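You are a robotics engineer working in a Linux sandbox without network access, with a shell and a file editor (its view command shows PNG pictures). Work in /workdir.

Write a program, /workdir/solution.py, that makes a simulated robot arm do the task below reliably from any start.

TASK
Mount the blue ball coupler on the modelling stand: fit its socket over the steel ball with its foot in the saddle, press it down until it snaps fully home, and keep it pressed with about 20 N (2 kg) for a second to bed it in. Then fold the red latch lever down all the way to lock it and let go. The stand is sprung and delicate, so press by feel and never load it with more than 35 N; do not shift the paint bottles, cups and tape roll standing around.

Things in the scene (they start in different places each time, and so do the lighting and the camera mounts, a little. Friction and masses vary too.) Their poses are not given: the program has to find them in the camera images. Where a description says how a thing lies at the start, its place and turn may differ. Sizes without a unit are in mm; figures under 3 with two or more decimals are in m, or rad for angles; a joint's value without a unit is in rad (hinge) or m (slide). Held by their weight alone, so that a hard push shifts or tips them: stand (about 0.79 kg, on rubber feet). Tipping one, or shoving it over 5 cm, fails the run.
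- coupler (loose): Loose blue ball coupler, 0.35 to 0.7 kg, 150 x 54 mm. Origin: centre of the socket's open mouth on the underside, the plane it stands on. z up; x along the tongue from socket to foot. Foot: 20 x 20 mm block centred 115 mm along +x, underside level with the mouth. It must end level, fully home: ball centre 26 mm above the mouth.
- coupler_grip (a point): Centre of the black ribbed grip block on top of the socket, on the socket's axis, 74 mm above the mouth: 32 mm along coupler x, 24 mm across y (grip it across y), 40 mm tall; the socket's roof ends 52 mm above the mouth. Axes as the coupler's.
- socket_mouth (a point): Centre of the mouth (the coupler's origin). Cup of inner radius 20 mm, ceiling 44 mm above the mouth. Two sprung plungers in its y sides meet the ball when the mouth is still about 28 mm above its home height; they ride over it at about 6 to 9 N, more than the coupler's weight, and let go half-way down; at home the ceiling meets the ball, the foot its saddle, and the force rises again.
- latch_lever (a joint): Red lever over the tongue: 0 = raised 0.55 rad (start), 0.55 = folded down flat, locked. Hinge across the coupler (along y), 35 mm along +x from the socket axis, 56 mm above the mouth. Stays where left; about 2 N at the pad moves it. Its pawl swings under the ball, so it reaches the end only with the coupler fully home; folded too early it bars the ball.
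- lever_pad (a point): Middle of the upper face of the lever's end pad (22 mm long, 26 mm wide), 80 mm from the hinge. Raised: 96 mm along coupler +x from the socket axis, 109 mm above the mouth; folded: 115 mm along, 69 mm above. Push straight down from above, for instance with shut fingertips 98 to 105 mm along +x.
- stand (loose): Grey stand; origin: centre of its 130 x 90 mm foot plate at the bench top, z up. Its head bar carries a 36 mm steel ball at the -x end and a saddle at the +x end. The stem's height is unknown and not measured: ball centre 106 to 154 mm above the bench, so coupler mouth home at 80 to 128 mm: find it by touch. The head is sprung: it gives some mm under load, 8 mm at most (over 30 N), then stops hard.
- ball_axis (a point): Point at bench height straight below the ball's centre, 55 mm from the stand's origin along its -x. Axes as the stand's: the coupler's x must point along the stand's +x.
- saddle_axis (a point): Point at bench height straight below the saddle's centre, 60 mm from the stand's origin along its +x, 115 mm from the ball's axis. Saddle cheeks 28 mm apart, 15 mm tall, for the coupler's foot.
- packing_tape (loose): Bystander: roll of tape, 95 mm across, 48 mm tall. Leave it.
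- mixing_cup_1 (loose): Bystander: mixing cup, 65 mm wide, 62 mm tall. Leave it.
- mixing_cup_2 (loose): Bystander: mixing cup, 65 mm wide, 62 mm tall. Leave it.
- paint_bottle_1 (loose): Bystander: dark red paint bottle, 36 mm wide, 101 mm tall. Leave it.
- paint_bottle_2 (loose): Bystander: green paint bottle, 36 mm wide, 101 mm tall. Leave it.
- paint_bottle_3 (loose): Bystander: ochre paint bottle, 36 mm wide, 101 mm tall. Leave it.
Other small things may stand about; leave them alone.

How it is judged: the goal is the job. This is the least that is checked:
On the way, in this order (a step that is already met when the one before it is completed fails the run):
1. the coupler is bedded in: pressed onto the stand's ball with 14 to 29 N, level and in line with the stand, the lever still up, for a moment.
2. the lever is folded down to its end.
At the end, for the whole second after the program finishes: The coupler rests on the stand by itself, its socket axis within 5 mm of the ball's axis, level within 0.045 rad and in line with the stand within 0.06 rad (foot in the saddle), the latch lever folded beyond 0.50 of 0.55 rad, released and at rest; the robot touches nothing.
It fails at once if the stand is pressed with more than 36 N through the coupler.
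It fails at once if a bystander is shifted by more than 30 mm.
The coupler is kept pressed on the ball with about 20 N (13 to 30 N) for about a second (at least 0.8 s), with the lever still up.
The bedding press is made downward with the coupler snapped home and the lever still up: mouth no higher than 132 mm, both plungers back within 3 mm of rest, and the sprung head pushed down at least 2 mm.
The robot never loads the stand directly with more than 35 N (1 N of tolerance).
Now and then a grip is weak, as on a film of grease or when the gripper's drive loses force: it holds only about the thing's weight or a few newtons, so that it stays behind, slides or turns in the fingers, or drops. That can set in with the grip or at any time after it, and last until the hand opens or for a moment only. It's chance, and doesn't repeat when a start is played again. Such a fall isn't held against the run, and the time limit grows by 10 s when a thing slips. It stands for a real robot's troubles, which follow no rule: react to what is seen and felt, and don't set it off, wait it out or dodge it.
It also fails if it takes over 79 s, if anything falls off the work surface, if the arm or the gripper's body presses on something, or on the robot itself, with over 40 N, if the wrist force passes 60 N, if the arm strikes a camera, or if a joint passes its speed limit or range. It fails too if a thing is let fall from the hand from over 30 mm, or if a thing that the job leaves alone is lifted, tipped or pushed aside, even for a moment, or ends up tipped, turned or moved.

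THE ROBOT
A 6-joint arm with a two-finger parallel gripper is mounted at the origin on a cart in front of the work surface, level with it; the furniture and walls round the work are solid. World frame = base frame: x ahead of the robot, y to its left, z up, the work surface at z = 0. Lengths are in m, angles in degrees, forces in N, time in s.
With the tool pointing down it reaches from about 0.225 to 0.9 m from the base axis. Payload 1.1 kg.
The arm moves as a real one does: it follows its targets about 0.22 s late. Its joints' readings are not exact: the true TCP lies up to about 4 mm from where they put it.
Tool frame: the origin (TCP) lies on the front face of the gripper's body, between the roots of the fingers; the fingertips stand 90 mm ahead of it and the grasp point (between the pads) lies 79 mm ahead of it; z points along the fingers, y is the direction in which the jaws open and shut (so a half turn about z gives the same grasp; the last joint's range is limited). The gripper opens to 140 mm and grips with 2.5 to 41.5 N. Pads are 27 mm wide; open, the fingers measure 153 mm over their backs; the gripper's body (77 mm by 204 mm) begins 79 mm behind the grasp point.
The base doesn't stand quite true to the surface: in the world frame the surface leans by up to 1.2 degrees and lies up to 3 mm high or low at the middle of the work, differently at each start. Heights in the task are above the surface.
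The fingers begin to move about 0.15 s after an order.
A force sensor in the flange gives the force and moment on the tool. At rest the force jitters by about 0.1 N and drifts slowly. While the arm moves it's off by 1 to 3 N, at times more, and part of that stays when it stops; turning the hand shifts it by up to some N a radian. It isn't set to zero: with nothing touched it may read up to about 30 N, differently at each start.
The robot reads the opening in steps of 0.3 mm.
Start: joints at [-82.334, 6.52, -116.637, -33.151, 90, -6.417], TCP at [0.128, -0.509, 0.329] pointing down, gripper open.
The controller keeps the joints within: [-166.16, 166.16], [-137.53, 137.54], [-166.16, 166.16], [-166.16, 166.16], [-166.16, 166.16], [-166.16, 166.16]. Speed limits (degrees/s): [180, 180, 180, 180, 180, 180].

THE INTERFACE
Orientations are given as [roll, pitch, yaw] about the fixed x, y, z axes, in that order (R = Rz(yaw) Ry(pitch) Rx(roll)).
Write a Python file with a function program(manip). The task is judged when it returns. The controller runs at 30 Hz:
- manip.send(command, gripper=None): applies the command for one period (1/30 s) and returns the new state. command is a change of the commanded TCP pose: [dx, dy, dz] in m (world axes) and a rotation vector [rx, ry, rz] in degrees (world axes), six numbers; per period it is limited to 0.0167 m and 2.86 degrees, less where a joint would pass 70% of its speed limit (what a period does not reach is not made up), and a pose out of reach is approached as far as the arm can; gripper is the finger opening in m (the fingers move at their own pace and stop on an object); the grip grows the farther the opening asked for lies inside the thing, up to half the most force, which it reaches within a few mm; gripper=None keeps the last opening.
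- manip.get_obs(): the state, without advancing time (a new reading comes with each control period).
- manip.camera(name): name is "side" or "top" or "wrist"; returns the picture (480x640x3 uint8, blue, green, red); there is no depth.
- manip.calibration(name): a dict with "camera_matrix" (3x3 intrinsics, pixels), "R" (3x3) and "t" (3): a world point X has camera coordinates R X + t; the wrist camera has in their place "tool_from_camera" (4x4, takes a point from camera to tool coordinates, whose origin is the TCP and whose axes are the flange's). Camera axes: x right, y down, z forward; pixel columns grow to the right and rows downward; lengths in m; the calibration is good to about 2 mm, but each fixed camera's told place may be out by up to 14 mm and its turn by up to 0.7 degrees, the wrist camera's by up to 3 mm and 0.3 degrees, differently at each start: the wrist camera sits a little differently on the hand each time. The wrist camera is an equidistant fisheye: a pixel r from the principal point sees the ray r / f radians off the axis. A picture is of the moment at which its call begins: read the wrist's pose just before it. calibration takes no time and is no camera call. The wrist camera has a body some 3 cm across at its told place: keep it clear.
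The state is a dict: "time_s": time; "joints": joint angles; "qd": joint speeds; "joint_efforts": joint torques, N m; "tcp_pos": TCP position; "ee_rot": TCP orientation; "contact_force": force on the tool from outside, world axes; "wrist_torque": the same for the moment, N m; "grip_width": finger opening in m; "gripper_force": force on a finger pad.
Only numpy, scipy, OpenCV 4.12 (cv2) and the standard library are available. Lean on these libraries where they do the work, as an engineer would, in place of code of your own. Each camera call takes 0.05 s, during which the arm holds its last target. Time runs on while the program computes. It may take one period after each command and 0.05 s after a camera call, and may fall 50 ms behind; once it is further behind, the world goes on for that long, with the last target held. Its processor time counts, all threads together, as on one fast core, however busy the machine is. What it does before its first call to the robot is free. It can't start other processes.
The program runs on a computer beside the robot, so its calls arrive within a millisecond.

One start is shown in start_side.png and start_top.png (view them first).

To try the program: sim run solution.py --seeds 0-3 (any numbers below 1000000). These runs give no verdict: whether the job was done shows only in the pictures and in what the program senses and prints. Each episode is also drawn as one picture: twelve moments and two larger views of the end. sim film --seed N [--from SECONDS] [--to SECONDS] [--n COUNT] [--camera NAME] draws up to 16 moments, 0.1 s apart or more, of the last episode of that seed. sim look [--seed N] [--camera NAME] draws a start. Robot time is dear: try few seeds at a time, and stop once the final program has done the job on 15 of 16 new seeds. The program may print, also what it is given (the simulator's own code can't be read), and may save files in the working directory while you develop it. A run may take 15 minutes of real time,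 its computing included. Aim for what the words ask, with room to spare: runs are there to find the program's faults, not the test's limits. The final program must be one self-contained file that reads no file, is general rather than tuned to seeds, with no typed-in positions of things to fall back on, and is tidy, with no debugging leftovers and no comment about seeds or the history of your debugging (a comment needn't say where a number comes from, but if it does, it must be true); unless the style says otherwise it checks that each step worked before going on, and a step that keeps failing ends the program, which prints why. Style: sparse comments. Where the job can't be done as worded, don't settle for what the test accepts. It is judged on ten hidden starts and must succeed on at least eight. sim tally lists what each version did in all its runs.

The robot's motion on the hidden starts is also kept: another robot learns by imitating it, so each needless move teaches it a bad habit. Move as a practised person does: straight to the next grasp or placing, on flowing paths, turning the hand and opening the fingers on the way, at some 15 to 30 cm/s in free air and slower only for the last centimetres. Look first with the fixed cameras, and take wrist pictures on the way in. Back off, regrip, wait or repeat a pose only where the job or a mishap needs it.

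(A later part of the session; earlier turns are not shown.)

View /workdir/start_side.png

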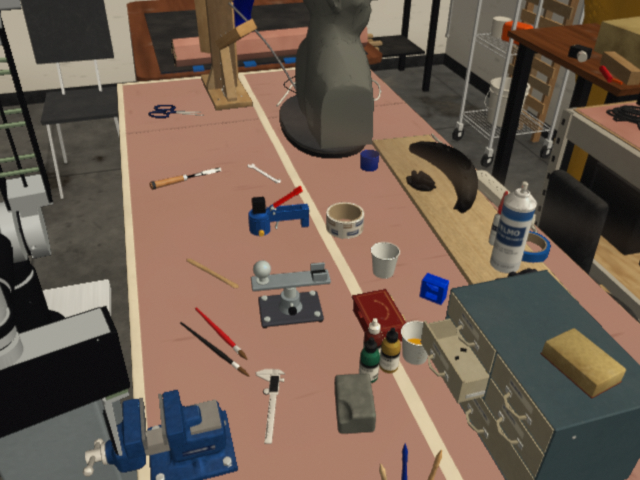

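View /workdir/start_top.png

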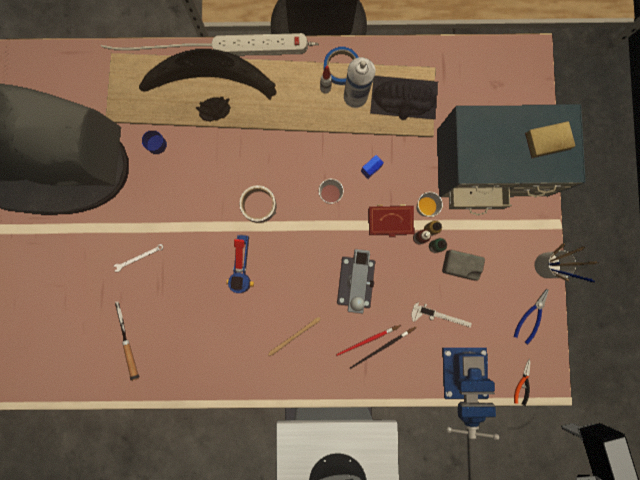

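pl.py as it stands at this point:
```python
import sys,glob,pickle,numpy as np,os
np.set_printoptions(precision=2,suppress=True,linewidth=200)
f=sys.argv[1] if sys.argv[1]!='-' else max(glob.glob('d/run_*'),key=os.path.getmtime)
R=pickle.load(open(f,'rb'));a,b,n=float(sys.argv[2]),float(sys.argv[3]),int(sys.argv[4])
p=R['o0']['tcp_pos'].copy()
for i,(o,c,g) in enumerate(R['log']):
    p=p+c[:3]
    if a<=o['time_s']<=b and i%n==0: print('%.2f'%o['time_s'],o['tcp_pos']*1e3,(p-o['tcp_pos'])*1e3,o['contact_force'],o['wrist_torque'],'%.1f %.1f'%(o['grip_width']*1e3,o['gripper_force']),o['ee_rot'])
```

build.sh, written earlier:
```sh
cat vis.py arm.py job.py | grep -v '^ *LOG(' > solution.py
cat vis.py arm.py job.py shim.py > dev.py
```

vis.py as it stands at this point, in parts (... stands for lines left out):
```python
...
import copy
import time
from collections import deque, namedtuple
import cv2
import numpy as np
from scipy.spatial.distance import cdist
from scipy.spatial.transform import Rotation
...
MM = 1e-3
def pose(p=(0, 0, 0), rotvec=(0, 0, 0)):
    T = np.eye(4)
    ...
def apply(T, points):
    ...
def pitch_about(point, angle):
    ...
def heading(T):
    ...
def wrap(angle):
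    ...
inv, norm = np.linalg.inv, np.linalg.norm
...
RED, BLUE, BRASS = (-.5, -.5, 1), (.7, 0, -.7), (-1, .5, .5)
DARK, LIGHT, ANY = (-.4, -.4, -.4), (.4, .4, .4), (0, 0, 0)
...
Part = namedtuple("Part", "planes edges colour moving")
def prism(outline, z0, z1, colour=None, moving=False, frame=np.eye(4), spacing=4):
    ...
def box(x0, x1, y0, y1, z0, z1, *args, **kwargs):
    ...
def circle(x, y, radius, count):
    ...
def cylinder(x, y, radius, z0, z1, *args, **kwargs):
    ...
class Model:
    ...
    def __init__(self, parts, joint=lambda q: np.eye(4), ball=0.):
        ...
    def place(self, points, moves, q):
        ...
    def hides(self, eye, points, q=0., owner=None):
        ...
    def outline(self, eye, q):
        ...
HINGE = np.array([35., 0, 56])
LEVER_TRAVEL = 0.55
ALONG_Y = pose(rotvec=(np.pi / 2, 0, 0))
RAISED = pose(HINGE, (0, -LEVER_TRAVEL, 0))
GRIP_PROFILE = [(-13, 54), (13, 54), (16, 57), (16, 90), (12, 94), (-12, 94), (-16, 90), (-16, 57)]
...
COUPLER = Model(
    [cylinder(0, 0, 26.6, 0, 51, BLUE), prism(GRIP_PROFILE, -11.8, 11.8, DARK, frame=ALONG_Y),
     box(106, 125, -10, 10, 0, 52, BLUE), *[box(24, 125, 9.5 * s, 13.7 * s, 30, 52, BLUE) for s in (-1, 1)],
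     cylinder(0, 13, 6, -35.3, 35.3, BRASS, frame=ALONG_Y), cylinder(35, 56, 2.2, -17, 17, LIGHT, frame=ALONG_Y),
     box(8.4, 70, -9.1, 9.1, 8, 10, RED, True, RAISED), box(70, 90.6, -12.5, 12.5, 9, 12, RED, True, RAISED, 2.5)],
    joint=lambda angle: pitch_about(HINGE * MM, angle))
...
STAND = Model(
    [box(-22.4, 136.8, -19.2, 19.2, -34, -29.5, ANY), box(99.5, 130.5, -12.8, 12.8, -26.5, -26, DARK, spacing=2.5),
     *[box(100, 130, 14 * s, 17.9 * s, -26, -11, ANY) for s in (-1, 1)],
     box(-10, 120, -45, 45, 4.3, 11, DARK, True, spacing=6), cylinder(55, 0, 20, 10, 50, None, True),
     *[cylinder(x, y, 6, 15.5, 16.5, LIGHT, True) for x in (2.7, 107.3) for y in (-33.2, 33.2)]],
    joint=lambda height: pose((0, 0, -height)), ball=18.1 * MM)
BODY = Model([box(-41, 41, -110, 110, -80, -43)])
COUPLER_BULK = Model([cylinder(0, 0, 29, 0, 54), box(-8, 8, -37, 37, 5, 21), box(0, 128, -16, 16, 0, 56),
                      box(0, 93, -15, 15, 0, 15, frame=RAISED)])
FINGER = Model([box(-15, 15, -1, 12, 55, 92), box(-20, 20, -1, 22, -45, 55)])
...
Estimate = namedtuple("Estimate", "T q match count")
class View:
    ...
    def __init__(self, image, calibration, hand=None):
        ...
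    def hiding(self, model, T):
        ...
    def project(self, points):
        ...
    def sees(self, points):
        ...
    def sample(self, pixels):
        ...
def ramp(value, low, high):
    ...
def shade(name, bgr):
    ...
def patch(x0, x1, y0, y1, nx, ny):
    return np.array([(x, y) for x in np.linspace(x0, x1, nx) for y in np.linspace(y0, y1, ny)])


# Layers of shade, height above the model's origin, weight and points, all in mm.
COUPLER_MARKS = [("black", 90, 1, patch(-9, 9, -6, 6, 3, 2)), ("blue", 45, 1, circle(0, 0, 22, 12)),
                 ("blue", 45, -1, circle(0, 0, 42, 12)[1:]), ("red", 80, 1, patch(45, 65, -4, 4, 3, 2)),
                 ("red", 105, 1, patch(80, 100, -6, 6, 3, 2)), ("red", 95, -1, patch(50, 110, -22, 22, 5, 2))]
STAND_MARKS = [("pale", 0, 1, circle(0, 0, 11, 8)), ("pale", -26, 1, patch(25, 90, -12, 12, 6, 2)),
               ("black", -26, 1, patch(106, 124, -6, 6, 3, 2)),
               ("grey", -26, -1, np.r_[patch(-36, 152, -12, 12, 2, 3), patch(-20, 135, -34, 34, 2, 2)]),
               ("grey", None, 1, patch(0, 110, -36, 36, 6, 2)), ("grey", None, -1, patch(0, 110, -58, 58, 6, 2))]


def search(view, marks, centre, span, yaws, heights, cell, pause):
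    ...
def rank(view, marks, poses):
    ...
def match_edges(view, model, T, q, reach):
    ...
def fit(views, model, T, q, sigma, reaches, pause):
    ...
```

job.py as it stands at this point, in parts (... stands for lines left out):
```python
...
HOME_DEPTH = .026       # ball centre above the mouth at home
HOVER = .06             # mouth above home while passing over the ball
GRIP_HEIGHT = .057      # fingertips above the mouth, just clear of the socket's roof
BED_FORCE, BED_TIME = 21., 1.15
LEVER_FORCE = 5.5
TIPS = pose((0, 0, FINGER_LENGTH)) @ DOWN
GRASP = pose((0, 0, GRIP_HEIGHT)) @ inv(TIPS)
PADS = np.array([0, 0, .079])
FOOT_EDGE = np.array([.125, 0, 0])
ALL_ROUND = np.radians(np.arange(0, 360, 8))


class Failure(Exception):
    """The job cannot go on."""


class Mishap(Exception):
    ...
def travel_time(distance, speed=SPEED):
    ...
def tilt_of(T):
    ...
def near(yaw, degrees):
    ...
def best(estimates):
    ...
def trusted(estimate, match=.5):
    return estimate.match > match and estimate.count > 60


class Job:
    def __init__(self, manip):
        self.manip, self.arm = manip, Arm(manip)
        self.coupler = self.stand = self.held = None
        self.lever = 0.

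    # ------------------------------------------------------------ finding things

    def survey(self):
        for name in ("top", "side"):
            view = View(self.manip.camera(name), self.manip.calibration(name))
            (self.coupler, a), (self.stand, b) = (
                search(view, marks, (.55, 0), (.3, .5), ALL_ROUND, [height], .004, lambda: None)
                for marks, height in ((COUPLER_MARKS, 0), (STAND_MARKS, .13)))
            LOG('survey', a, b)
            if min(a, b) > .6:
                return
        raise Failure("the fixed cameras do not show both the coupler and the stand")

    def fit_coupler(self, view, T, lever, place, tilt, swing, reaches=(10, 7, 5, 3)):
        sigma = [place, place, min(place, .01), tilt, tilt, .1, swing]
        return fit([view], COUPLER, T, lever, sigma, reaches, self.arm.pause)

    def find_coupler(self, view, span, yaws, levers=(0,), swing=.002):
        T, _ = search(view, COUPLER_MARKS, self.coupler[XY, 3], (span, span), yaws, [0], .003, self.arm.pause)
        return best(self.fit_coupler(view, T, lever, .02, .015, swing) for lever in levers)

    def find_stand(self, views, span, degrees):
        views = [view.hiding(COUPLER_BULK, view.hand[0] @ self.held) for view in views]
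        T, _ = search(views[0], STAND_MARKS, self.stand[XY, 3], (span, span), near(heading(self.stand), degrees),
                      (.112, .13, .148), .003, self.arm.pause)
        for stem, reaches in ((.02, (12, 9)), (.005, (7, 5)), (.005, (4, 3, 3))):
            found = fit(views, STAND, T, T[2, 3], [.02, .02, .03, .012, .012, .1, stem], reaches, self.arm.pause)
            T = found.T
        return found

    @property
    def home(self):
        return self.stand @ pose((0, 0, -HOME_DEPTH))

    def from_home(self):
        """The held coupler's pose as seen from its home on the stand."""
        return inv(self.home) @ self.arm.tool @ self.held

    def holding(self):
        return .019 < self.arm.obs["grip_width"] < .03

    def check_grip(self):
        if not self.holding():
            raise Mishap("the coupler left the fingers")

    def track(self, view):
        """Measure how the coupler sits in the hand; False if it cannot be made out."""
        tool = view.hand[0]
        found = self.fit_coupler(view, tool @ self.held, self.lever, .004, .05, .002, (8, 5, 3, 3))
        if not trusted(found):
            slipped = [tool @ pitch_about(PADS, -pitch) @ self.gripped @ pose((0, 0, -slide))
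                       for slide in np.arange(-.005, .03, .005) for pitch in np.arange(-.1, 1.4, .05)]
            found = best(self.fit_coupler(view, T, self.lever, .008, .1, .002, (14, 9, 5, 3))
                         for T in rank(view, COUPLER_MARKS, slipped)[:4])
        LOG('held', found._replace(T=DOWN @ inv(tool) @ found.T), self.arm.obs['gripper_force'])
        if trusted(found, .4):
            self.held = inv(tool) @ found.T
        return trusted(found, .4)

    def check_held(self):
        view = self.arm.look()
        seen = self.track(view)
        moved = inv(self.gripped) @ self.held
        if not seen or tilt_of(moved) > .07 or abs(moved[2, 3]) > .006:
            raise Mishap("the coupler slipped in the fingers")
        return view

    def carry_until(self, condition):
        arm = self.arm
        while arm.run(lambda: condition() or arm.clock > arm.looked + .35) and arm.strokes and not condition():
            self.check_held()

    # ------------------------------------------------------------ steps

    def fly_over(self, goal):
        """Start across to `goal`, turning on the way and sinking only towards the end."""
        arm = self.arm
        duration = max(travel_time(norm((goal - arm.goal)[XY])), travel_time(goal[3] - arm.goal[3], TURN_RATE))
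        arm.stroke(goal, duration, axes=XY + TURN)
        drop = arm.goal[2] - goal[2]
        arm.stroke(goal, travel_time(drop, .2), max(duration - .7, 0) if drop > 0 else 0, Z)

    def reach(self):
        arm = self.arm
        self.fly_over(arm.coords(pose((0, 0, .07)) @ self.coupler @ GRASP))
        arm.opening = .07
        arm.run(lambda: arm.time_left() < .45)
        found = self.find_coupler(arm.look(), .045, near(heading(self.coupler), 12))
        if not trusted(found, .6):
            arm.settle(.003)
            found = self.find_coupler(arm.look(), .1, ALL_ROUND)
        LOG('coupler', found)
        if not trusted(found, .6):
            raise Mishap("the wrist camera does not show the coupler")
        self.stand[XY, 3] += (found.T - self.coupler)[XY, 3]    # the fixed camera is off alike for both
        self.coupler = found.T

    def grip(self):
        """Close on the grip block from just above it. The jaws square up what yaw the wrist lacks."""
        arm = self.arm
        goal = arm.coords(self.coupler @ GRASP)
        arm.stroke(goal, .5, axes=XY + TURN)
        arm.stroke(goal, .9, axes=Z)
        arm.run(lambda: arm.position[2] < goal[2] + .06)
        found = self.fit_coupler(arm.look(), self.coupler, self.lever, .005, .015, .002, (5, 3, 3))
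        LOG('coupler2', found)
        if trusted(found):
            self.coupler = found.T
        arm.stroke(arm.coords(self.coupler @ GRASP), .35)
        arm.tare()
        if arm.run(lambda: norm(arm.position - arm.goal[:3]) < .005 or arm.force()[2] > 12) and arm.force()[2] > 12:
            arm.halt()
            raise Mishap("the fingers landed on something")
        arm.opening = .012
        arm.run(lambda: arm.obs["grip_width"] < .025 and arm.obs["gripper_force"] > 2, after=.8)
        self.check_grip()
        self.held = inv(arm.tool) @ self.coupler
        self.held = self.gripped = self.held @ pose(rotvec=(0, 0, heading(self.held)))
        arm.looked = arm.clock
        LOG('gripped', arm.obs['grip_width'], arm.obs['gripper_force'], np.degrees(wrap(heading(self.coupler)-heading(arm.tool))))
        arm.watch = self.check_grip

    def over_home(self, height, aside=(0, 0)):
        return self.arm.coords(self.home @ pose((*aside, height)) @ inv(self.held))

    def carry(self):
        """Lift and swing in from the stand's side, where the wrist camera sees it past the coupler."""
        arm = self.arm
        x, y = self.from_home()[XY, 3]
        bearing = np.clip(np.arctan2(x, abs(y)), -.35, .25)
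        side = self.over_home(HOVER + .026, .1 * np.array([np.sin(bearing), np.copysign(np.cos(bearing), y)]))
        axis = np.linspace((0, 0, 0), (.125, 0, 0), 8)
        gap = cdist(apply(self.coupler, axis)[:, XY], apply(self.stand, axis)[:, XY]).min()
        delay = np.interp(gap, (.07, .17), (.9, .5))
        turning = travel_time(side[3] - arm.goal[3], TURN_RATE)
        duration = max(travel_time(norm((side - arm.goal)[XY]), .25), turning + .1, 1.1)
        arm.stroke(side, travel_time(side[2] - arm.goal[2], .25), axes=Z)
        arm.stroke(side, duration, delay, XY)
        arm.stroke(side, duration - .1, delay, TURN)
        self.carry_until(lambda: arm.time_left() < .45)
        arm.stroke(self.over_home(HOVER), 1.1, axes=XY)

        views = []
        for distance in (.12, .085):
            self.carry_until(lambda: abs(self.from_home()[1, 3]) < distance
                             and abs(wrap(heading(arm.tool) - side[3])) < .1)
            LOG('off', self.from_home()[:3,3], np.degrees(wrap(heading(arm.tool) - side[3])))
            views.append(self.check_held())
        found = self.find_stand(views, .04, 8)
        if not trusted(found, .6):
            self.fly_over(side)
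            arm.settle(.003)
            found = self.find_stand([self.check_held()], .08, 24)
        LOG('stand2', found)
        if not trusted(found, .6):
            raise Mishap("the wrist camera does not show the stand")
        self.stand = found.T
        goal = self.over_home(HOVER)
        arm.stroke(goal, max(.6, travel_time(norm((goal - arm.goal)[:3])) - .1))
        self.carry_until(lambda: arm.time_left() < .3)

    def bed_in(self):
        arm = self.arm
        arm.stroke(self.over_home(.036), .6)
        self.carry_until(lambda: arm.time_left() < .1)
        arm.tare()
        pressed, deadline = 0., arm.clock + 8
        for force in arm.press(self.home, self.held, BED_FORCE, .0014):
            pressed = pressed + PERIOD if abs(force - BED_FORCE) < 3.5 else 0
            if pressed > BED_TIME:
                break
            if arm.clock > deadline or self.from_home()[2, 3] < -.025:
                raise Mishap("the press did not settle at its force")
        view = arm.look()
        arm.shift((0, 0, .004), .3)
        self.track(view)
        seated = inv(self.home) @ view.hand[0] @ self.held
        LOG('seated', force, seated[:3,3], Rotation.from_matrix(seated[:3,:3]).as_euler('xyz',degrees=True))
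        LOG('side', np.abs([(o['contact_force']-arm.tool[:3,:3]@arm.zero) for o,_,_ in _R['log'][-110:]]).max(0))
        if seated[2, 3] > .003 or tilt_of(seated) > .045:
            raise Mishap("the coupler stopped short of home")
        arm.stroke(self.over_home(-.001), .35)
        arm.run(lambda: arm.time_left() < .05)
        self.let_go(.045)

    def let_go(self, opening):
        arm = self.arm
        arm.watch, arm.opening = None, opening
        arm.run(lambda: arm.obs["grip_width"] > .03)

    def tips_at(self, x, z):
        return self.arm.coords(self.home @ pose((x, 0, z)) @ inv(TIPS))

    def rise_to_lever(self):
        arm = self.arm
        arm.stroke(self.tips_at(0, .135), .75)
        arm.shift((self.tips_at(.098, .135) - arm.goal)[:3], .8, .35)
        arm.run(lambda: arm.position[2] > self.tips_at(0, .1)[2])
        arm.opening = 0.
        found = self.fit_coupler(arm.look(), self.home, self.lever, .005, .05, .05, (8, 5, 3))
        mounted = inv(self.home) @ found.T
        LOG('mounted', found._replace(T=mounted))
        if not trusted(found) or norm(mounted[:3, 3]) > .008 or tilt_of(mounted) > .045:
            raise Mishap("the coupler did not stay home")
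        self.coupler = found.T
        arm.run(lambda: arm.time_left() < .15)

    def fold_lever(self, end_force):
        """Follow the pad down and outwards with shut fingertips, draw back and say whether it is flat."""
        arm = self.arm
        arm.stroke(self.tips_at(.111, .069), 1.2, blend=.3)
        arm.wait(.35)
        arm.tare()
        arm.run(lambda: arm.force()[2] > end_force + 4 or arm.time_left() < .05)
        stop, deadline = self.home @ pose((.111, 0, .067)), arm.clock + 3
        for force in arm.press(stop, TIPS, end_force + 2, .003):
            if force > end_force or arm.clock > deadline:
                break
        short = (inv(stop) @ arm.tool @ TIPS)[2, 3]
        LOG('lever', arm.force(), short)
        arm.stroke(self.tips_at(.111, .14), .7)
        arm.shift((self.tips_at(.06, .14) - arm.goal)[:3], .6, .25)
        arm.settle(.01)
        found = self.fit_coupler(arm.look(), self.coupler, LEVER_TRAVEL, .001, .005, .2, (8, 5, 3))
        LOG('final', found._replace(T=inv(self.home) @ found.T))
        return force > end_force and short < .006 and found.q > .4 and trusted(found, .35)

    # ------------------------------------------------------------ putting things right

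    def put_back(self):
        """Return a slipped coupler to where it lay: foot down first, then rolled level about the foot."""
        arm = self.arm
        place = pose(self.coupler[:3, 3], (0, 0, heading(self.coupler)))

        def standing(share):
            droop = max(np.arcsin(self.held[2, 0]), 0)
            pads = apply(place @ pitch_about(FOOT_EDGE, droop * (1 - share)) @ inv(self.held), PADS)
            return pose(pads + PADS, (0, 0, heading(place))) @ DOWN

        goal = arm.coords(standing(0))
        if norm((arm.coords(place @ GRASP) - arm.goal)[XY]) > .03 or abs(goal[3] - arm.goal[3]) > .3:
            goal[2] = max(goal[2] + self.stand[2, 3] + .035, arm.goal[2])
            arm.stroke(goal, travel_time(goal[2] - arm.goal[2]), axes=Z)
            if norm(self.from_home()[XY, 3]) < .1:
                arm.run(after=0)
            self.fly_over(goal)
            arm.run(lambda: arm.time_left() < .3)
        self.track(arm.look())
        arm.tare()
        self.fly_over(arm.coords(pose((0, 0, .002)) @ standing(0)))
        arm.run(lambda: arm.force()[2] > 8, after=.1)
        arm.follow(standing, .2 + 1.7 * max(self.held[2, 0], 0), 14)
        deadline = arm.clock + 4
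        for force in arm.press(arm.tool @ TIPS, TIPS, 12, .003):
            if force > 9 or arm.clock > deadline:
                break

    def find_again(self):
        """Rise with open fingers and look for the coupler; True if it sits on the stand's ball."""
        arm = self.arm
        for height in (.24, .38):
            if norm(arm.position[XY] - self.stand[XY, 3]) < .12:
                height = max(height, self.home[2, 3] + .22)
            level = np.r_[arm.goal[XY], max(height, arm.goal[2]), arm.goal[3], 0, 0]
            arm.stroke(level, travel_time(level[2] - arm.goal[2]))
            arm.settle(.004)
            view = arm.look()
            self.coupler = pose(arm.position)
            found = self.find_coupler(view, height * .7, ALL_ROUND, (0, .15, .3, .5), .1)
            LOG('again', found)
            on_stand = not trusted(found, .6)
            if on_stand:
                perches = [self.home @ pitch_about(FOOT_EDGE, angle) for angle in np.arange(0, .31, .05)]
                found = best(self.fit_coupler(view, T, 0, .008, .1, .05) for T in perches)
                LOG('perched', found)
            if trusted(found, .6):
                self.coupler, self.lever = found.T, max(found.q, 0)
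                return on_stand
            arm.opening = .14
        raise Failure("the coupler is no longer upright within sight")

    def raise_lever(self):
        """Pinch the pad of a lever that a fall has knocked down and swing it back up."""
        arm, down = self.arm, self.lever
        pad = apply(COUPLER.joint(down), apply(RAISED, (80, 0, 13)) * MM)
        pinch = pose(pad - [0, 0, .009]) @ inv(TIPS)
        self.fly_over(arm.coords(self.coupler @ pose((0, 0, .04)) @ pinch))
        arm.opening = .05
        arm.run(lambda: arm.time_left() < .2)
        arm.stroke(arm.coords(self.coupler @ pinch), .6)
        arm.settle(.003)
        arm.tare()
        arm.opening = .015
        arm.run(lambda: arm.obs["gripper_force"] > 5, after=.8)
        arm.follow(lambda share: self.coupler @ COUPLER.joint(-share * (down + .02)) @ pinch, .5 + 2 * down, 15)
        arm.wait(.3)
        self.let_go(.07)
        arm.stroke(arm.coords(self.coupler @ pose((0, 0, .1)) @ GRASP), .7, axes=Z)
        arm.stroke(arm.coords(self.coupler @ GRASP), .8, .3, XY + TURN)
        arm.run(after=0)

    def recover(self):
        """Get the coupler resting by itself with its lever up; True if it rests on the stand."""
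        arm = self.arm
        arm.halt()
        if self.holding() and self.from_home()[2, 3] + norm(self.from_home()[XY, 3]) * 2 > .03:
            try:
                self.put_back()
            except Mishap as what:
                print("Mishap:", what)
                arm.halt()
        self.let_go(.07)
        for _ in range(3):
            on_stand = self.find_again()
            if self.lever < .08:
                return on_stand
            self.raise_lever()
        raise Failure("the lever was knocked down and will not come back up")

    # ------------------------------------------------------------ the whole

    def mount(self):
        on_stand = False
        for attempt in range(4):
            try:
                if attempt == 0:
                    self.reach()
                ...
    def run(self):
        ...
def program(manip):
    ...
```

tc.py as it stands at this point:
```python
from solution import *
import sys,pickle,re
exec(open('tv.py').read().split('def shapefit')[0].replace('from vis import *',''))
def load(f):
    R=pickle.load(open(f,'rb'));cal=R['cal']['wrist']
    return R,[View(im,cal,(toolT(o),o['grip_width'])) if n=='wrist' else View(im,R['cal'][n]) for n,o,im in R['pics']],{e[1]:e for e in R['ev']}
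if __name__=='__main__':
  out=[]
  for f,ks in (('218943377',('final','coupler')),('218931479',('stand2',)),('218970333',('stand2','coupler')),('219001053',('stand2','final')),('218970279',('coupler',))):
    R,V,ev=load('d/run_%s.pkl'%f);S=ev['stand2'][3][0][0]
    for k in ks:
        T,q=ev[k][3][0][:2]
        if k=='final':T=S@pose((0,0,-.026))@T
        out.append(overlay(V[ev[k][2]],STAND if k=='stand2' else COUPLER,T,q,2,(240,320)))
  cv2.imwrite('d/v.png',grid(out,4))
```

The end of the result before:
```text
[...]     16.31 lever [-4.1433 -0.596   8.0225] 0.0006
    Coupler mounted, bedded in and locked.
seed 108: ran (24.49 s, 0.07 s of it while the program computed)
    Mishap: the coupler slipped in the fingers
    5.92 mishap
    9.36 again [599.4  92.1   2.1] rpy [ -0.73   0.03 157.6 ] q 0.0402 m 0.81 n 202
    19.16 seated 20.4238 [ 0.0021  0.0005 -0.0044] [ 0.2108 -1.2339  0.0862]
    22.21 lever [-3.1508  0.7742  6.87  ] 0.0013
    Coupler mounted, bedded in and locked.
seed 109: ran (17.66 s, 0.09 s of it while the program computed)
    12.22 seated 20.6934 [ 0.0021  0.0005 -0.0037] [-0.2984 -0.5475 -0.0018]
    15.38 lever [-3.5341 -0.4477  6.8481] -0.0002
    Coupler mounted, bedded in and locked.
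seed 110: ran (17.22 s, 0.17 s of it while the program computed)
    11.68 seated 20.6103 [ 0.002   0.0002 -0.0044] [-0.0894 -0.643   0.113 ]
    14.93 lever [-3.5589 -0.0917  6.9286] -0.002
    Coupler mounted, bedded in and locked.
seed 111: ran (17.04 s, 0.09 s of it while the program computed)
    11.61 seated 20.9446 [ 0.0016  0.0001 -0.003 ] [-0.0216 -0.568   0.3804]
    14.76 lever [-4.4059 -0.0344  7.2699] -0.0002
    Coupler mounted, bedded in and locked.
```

```bash
cd /workdir; sed -n '/seed 108: ran/,/seed 109/p' o.txt | cut -c1-130| head -24; f=$(sed -n '/seed 108: ran/,/seed 109/p' o.txt | grep pkl); python3 pl.py $f 4.8 9.5 3 | cut -c1-125; cat > tg.py <<'E'
from tc import *
import glob,os
for f in sorted(glob.glob('d/run_*'),key=os.path.getmtime)[-10:]:
    R,V,ev=load(f);s=''
    for k in ('coupler','coupler2'):
        e=[e for e in R['ev'] if e[1]==k][0];T=e[3][0][0];r=fit([V[e[2]]],COUPLER,T,0,[.02,.02,.01,.015,.015,.1,.1],(5,4,3,3),nop);s+=' %.3f'%r.q
    print(s)
E
python3 tg.py
```

```text
seed 108: ran (24.49 s, 0.07 s of it while the program computed)
  peaks (forces smoothed over 0.04 s; joint_speed as a share of its limit): {'wrist_N': 20.63, 'joint_speed': 0.43}
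  printed:
    0.00 survey 0.973 1.0
    3.71 coupler [598.6  92.5   3.2] rpy [ -1.08   0.93 157.59] q 0.0002 m 0.85 n 242
    4.26 coupler2 [598.5  92.7   3.3] rpy [ -1.08   1.02 157.62] q 0.0000 m 0.83 n 208
    5.12 gripped 0.0238 20.6928 -0.0073
    5.61 held [  -0.7    1.2 -148.6] rpy [ 0.18  1.02 -0.03] q 0.0001 m 0.62 n 132 20.7495
    5.92 held [  -4.8    1.3 -148.9] rpy [0.27 4.14 0.02] q 0.0001 m 0.61 n 126 20.7501
    Mishap: the coupler slipped in the fingers
    5.92 mishap
    6.04 held [  -5.1    1.3 -149.2] rpy [ 0.22  4.47 -0.03] q 0.0000 m 0.62 n 129 20.7502
    9.36 again [599.4  92.1   2.1] rpy [ -0.73   0.03 157.6 ] q 0.0402 m 0.81 n 202
    10.18 coupler2 [599.2  92.3   2.2] rpy [ -0.97  -0.05 157.44] q 0.0401 m 0.82 n 203
    10.94 gripped 0.0249 2.0471 -0.0179
    11.43 held [   0.3    0.9 -148.6] rpy [0.18 0.31 0.37] q 0.0402 m 0.62 n 130 20.7068
    11.78 held [   0.4    0.8 -147.7] rpy [-0.49  0.12 -0.29] q 0.0402 m 0.65 n 138 20.7065
    12.09 held [   0.3    0.9 -148.4] rpy [-0.09  0.34  0.08] q 0.0402 m 0.66 n 139 20.7047
    12.47 held [   0.3    0.9 -148.7] rpy [0.16 0.37 0.33] q 0.0402 m 0.64 n 132 20.7048
    12.82 held [   0.2    1.  -148.7] rpy [0.13 0.44 0.26] q 0.0402 m 0.64 n 136 20.7039
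    13.18 held [   0.3    1.  -148.5] rpy [0.12 0.31 0.25] q 0.0402 m 0.65 n 137 20.7045
    13.53 held [   0.3    1.  -148.6] rpy [0.16 0.39 0.29] q 0.0402 m 0.63 n 133 20.7044
    13.84 held [   0.3    1.  -148.5] rpy [0.13 0.35 0.27] q 0.0402 m 0.64 n 135 20.7038
    14.22 held [   0.2    1.  -148.4] rpy [0.18 0.38 0.32] q 0.0402 m 0.63 n 131 20.7067
4.86 [595.37  90.51 152.3 ] [-0.31  0.61 -2.07] [ 7.5   1.73 -8.11] [ 0.03 -0.08 -0.01] 69.2 0.0 [178.87   0.95 157.63]
4.96 [595.37  90.56 151.99] [-0.32  0.56 -1.76] [ 7.24  1.7  -8.04] [ 0.02 -0.06 -0.01] 53.2 0.0 [178.87   0.97 157.62]
5.06 [595.29  90.57 151.65] [-0.24  0.55 -1.42] [ 7.22  1.94 -7.87] [ 0.02 -0.07 -0.02] 32.1 0.0 [178.87   0.95 157.62]
5.16 [595.39  90.86 151.66] [-0.34  0.26 -1.4 ] [ 7.49  2.22 -6.45] [ 0.17 -0.09 -0.06] 23.8 20.7 [178.82   0.98 157.63]
5.26 [595.4   90.87 151.66] [-0.34  0.26  0.46] [ 8.06  2.73 -6.18] [ 0.16 -0.08 -0.06] 23.8 20.7 [178.82   0.98 157.63]
5.36 [595.39  90.86 151.67] [-0.33  0.26  7.96] [ 8.24  2.76 -7.16] [ 0.22 -0.23 -0.06] 23.8 20.7 [178.83   0.98 157.63]
5.46 [593.93  90.58 152.08] [ 1.12  0.55 22.63] [  6.88   2.15 -13.34] [ 0.09  0.03 -0.04] 23.8 20.8 [179.09   0.6  157.63]
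5.61 [592.99  90.53 165.59] [ 2.06  0.59 37.01] [  7.85   2.24 -13.96] [-0.04 -0.14 -0.02] 23.8 20.7 [179.15   0.49 157.63]
5.71 [594.06  90.57 180.52] [ 0.92  0.48 53.12] [  7.57   1.87 -15.66] [-0.09 -0.27 -0.01] 23.8 20.8 [179.06   0.67 157.63]
5.81 [594.01  90.58 203.66] [ 0.31 -0.21 55.  ] [  7.62   2.48 -12.99] [-0.04 -0.17 -0.01] 23.8 20.8 [179.11   0.56 157.6 ]
6.01 [594.58  90.58 254.88] [-1.27 -1.26 20.46] [  8.19   1.72 -12.13] [-0.01 -0.21 -0.02] 23.8 20.7 [178.84   1.03 156.09]
6.11 [593.8   90.2  269.05] [-0.47 -0.8   6.1 ] [  7.31   2.14 -12.9 ] [-0.03 -0.16 -0.01] 23.8 20.7 [178.8    1.07 155.09]
6.21 [593.22  89.74 273.73] [ 0.19  0.58 -1.28] [  7.32   1.77 -12.93] [-0.04 -0.18 -0.02] 23.8 20.8 [178.85   0.94 154.58]
6.31 [592.84  89.58 273.62] [ 0.76  2.81 -9.13] [  7.62   2.07 -12.71] [-0.02 -0.16 -0.02] 23.8 20.8 [178.96   0.73 154.49]
6.41 [593.16  89.59 271.09] [  0.64   4.95 -20.62] [  7.93   1.39 -12.13] [-0.07 -0.18 -0.02] 23.8 20.7 [179.15   0.57 154.9 
6.51 [594.47  91.04 264.02] [ -0.57   4.57 -32.09] [  8.15   1.19 -11.99] [-0.03 -0.25 -0.02] 23.8 20.8 [179.37   0.47 155.78
6.61 [594.87  93.   250.41] [ -0.96   2.74 -38.47] [  7.52   2.92 -11.65] [-0.01 -0.23 -0.02] 23.8 20.7 [179.64   0.23 156.68
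6.71 [594.63  94.2  232.25] [ -0.72   1.54 -39.43] [  7.63   1.24 -12.48] [-0.01 -0.23 -0.02] 23.8 20.7 [179.86  -0.03 157.21
6.81 [594.54  94.62 212.94] [ -0.63   1.12 -35.32] [  8.14   1.82 -12.91] [-0.01 -0.24 -0.01] 23.8 20.8 [179.97  -0.16 157.44
6.91 [594.3   94.72 194.55] [ -0.39   1.02 -26.21] [  9.02   1.86 -13.05] [-0.03 -0.26 -0.02] 23.8 20.8 [-179.96   -0.27  157
7.01 [593.94  94.71 179.66] [ -0.03   1.03 -14.97] [  7.54   1.78 -12.91] [-0.02 -0.26 -0.01] 23.8 20.7 [-179.91   -0.36  157
7.11 [593.74  94.74 170.38] [ 0.16  0.99 -6.13] [  7.15   1.78 -13.5 ] [-0.03 -0.24 -0.02] 23.8 20.7 [-179.91   -0.36  157.56
7.21 [593.94  94.89 166.79] [-0.03  0.84 -2.54] [  7.38   2.32 -12.2 ] [-0.02 -0.24 -0.01] 23.8 20.7 [-179.96   -0.25  157.58
7.31 [594.27  95.05 166.16] [ 0.79  0.21 -5.79] [  7.36   2.06 -12.06] [-0.01 -0.24 -0.01] 23.8 20.7 [179.97  -0.11 157.6 ]
7.41 [594.7   95.11 164.88] [ 2.83 -0.87 -8.82] [  7.23   1.97 -11.6 ] [-0.01 -0.24 -0.02] 23.8 20.7 [179.93  -0.01 157.62]
7.51 [595.02  95.13 160.91] [ 4.27 -1.61 -8.13] [  6.77   2.3  -11.83] [-0.01 -0.2  -0.01] 23.8 20.8 [179.99  -0.13 157.68]
7.61 [596.97  94.75 157.07] [ 1.88 -1.31 -6.15] [ 6.81  1.32 -9.1 ] [-0.01  0.29  0.09] 23.8 20.8 [179.99  -0.15 157.74]
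7.71 [598.5   93.95 154.41] [-0.38 -0.54 -5.77] [ 7.75  0.7  -8.43] [-0.03  0.14  0.07] 23.8 20.7 [179.99  -0.12 157.69]
7.81 [599.24  93.34 152.8 ] [-1.51  0.17 -6.21] [ 9.07  0.96 -7.66] [-0.02 -0.13  0.01] 23.8 20.7 [179.98  -0.06 157.64]
7.91 [599.74  93.01 152.46] [-4.04  0.31 -6.54] [-2.11 -0.62  6.59] [-0.33  1.92  0.09] 23.8 20.7 [179.95   0.1  157.64]
8.01 [599.81  92.93 152.41] [-4.11  0.39 -6.49] [-2.48 -0.8  10.21] [-0.34  1.96  0.07] 23.8 20.7 [179.94   0.18 157.64]
8.11 [598.5   92.92 150.04] [-2.81  0.4  -4.12] [ 7.64  2.16 -9.17] [ 0.05 -0.09 -0.01] 34.3 0.0 [-179.95   -0.09  157.64]
8.21 [597.13  92.84 147.97] [-1.43  0.48 -0.97] [ 7.42  2.07 -8.58] [ 0.03 -0.09 -0.02] 54.6 0.0 [-179.82   -0.36  157.64]
8.31 [596.48  92.82 147.29] [-0.78  0.5   6.51] [ 7.69  1.92 -8.77] [ 0.03 -0.1  -0.02] 67.9 0.0 [-179.76   -0.5   157.64]
8.41 [595.72  92.79 148.24] [-0.02  0.53 20.65] [  7.61   1.5  -10.09] [ 0.03 -0.11 -0.02] 69.8 0.0 [-179.67   -0.7   157.64]
8.51 [594.66  92.74 155.13] [ 1.04  0.58 35.1 ] [ 7.34  1.37 -9.65] [ 0.03 -0.08 -0.01] 70.1 0.0 [-179.62   -0.83  157.63]
8.61 [594.81  92.78 170.18] [ 0.88  0.54 42.16] [ 7.13  1.73 -9.07] [ 0.02 -0.1  -0.02] 70.1 0.0 [-179.68   -0.71  157.64]
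8.71 [595.39  92.84 190.29] [ 0.31  0.48 38.98] [ 7.25  2.32 -9.77] [ 0.03 -0.1  -0.01] 70.1 0.0 [-179.8    -0.49  157.64]
8.81 [595.83  92.89 210.85] [-0.13  0.43 27.14] [ 7.84  1.81 -8.64] [ 0.03 -0.09 -0.02] 70.1 0.0 [-179.93   -0.25  157.64]
8.91 [596.02  92.93 227.11] [-0.32  0.39 12.88] [ 7.27  2.2  -8.04] [ 0.04 -0.09 -0.02] 70.1 0.0 [179.96  -0.04 157.64]
9.01 [595.95  92.94 236.12] [-0.25  0.38  3.88] [ 7.18  1.76 -8.6 ] [ 0.02 -0.08 -0.01] 70.1 0.0 [179.93   0.01 157.64]
9.16 [595.51  92.92 239.1 ] [0.19 0.4  0.9 ] [ 7.22  2.09 -9.38] [ 0.02 -0.08 -0.02] 70.1 0.0 [-180.     -0.15  157.64]
9.26 [595.43  92.87 239.32] [0.27 0.45 0.68] [ 7.16  2.12 -9.39] [ 0.03 -0.09 -0.02] 70.1 0.0 [-179.97   -0.21  157.63]
9.36 [595.54  92.75 239.7 ] [0.16 0.57 0.3 ] [ 7.16  1.81 -9.38] [ 0.03 -0.09 -0.02] 70.1 0.0 [-179.97   -0.2   157.62]
9.46 [595.64  92.71 240.09] [ 0.19  0.48 -0.69] [ 7.36  1.79 -9.42] [ 0.03 -0.08 -0.01] 70.1 0.0 [-179.99   -0.18  157.62]
 0.004 0.001
 0.036 0.031
 0.015 0.004
 0.014 0.006
 0.012 0.006
 0.017 0.007
 0.027 0.005
 -0.001 0.001
 0.019 -0.001
 0.018 0.000
```

```bash
cd /workdir; python3 - <<'E'
s=open('vis.py').read()
s=s.replace('''STAND_MARKS = [''','''FALLEN_MARKS = [("black", 35, 1, patch(-9, 9, 62, 86, 2, 3)), ("blue", 45, 1, patch(-16, 16, 22, 42, 3, 2)),
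                ("blue", 35, 1, np.r_[patch(40, 115, 41, 41, 5, 1), patch(115, 115, 8, 24, 1, 2)]),
                ("blue", 35, -1, np.r_[patch(60, 90, 0, 14, 3, 2), patch(-42, -42, 10, 70, 1, 3)])]
STAND_MARKS = [''')
open('vis.py','w').write(s)

s=open('job.py').read()
def rep(a,b,new):
    global s
    i=s.index(a);j=s.index(b,i);s=s[:i]+new+s[j:]
rep("    def find_coupler","    def find_stand",'''    def find_coupler(self, view, span, yaws, levers=(0,), swing=.002):
        T, _ = search(view, COUPLER_MARKS, self.coupler[XY, 3], (span, span), yaws, [0], .003, self.arm.pause)
        return best(self.fit_coupler(view, T, lever, .02, .015, swing) for lever in levers)

    def find_fallen(self, view, span):
        found = []
        for side in (-1, 1):
            marks = [(*layer, points * [1, side]) for *layer, points in FALLEN_MARKS]
            T, score = search(view, marks, self.coupler[XY, 3], (span, span), ALL_ROUND, [0], .003, self.arm.pause)
            found.append((score, T @ pose((0, 0, .033), (0, .12, 0)) @ pose(rotvec=(-side * 1.7, 0, 0))))
        T = max(found, key=lambda pair: pair[0])[1]
        return best(self.fit_coupler(view, T, lever, .02, .1, .1, (12, 9, 7, 5, 3, 3)) for lever in LEVER_GUESSES)

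    def find_perched(self, view):
        perches = [self.home @ pitch_about(FOOT_EDGE, angle) for angle in np.arange(0, .31, .05)]
        return best(self.fit_coupler(view, T, 0, .008, .1, .05) for T in perches)

''')
s=s.replace("ALL_ROUND =","LEVER_GUESSES = (0, .15, .3, .5)\nALL_ROUND =")
rep("    def find_again","    def raise_lever",'''    def find_again(self):
        """Rise with open fingers and look for the coupler: upright, on the ball or on its side."""
        arm = self.arm
        for height in (.24, .38):
            if norm(arm.position[XY] - self.stand[XY, 3]) < .12:
                height = max(height, self.home[2, 3] + .22)
            level = np.r_[arm.goal[XY], max(height, arm.goal[2]), arm.goal[3], 0, 0]
            arm.stroke(level, travel_time(level[2] - arm.goal[2]))
            arm.settle(.004)
            view, span = arm.look(), .7 * level[2]
            self.coupler = pose(arm.position)
            for attempt in (lambda: self.find_coupler(view, span, ALL_ROUND, LEVER_GUESSES, .1),
                            lambda: self.find_perched(view), lambda: self.find_fallen(view, span)):
                found = attempt()
                LOG('again', found)
                if trusted(found, .55):
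                    self.coupler, self.lever = found.T, max(found.q, 0)
                    return
            arm.opening = .14
        raise Failure("the coupler cannot be found in a pose from which it can be picked up")

    def reach_for(self, tool, opening):
        """Come down on a tool pose from above, feeling for anything in the way."""
        arm = self.arm
        self.fly_over(arm.coords(pose((0, 0, .06)) @ tool))
        arm.opening = opening
        arm.run(lambda: arm.time_left() < .2)
        arm.tare()
        arm.stroke(arm.coords(tool), .8)
        if arm.run(lambda: arm.force()[2] > 12, after=.3):
            arm.halt()
            arm.shift((0, 0, .1), .8)
            arm.settle(.005)
            raise Failure("something is in the way of the fallen coupler")

    def stand_up(self):
        """Pinch the grip block lightly, end to end, and let the coupler roll upright about its rim."""
        arm, lying = self.arm, self.coupler
        rim = np.array([0, -np.copysign(.027, lying[2, 1]), 0])
        start = apply(lying, rim)
        roll = Rotation.from_matrix((pose(rotvec=(0, 0, heading(lying))) @ inv(lying))[:3, :3]).as_rotvec()
        base = arm.base_angle(start)
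        yaw = min(heading(lying) + np.array([-1, 1]) * np.pi / 2, key=lambda a: abs(wrap(a - base)))

        def rolled(share):
            T = pose(rotvec=roll * share) @ lying
            T[:3, 3] += start + [0, 0, share * (self.bench - start[2])] - apply(T, rim)
            slope = np.cross(T[:3, 0], [0, 0, 1]) * np.arcsin(T[2, 0])
            return pose(apply(T, (0, 0, .083)), slope) @ pose(PADS, (0, 0, yaw)) @ DOWN

        bar = apply(inv(rolled(0)) @ self.stand, np.linspace((-.02, 0, 0), (.135, 0, 0), 12))
        if (abs(bar[:, :2]) < (.065, .125)).all(1).any():
            raise Failure("the coupler fell over too close to the stand to be picked up")
        self.reach_for(rolled(0), .05)
        arm.opening = .025
        arm.run(lambda: arm.obs["gripper_force"] > 10, after=.8)
        arm.opening = arm.obs["grip_width"] - .0003
        for _ in range(15):
            arm.opening += np.clip(arm.obs["gripper_force"] - 8, -8, 8) * 3e-6
            arm.tick()
        arm.follow(rolled, 2, 20)
        arm.wait(.3)
        self.let_go(.05)

''')
rep("        self.fly_over(arm.coords(self.coupler @ pose((0, 0, .04)) @ pinch))","        arm.opening = .015","        self.reach_for(self.coupler @ pinch, .05)\n")
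rep("        for _ in range(3):\n            on_stand","    # ------------------------------------------------------------ the whole",'''        for _ in range(5):
            self.find_again()
            if tilt_of(self.coupler) > 1:
                self.stand_up()
            elif self.lever > .08:
                self.raise_lever()
            else:
                return self.coupler[2, 3] > .05
        raise Failure("the coupler will not stand upright with its lever raised")

''')
s=s.replace("""        arm.watch, arm.opening = None, opening
        arm.run(lambda: arm.obs["grip_width"] > .03)""","""        arm.watch, arm.opening = None, opening
        arm.run(lambda: arm.obs["grip_width"] > min(opening - .012, .04))""")
s=s.replace("        self.coupler = found.T\n\n    def grip","        self.coupler, self.bench = found.T, found.T[2, 3]\n\n    def grip").replace("self.lever = 0.\n","self.lever = self.bench = 0.\n")
s=s.replace("self.lever, .005, .015, .002, (5, 3, 3))","self.lever, .005, .015, .002 + self.lever, (5, 3, 3))").replace("""        if trusted(found):
            self.coupler = found.T""","""        if trusted(found):
            self.coupler, self.lever = found.T, max(found.q, 0)""")
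s=s.replace("tilt_of(moved) > .07 or abs(moved[2, 3]) > .006","tilt_of(moved) > .12 or abs(moved[2, 3]) > .007")
s=s.replace('''        arm.stroke(self.over_home(.036), .6)
        self.carry_until(lambda: arm.time_left() < .1)
''','''        while norm((self.over_home(.036) - arm.goal)[:3]) > .002:
            arm.stroke(self.over_home(.036), .6)
            self.carry_until(lambda: arm.time_left() < .1)
''')
open('job.py','w').write(s)
E
sh build.sh; cat > th.py <<'E'
from tc import *
import types
out=[]
for f in ('219527881','219612636'):
    R,V,ev=load('d/run_%s.pkl'%f)
    for v in V[-2:]:
        J=Job.__new__(Job);J.arm=types.SimpleNamespace(pause=nop);J.coupler=pose(v.hand[0][:3,3]);t=time.time()
        e=J.find_fallen(v,.7*v.hand[0][2,3]);print(desc(e),time.time()-t);out.append(overlay(v,COUPLER,e.T,e.q,3,(200,200)))
cv2.imwrite('d/v.png',grid(out,2))
E
python3 th.py
```

View /workdir/d/v.png

```text
[506.36 264.33  35.32] rpy [-94.5    3.35  75.75] q 0.1940 m 0.55 n 157 0.2522144317626953
[506.98 264.68  35.62] rpy [-95.47   4.39  75.87] q 0.1913 m 0.65 n 187 0.2997477054595947
[645.19 145.49  28.72] rpy [ 91.54   3.74 -69.67] q 0.1235 m 0.78 n 236 0.2668416500091553
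[645.54 145.35  28.  ] rpy [ 91.4    3.8  -69.72] q 0.1237 m 0.75 n 233 0.27295947074890137
```

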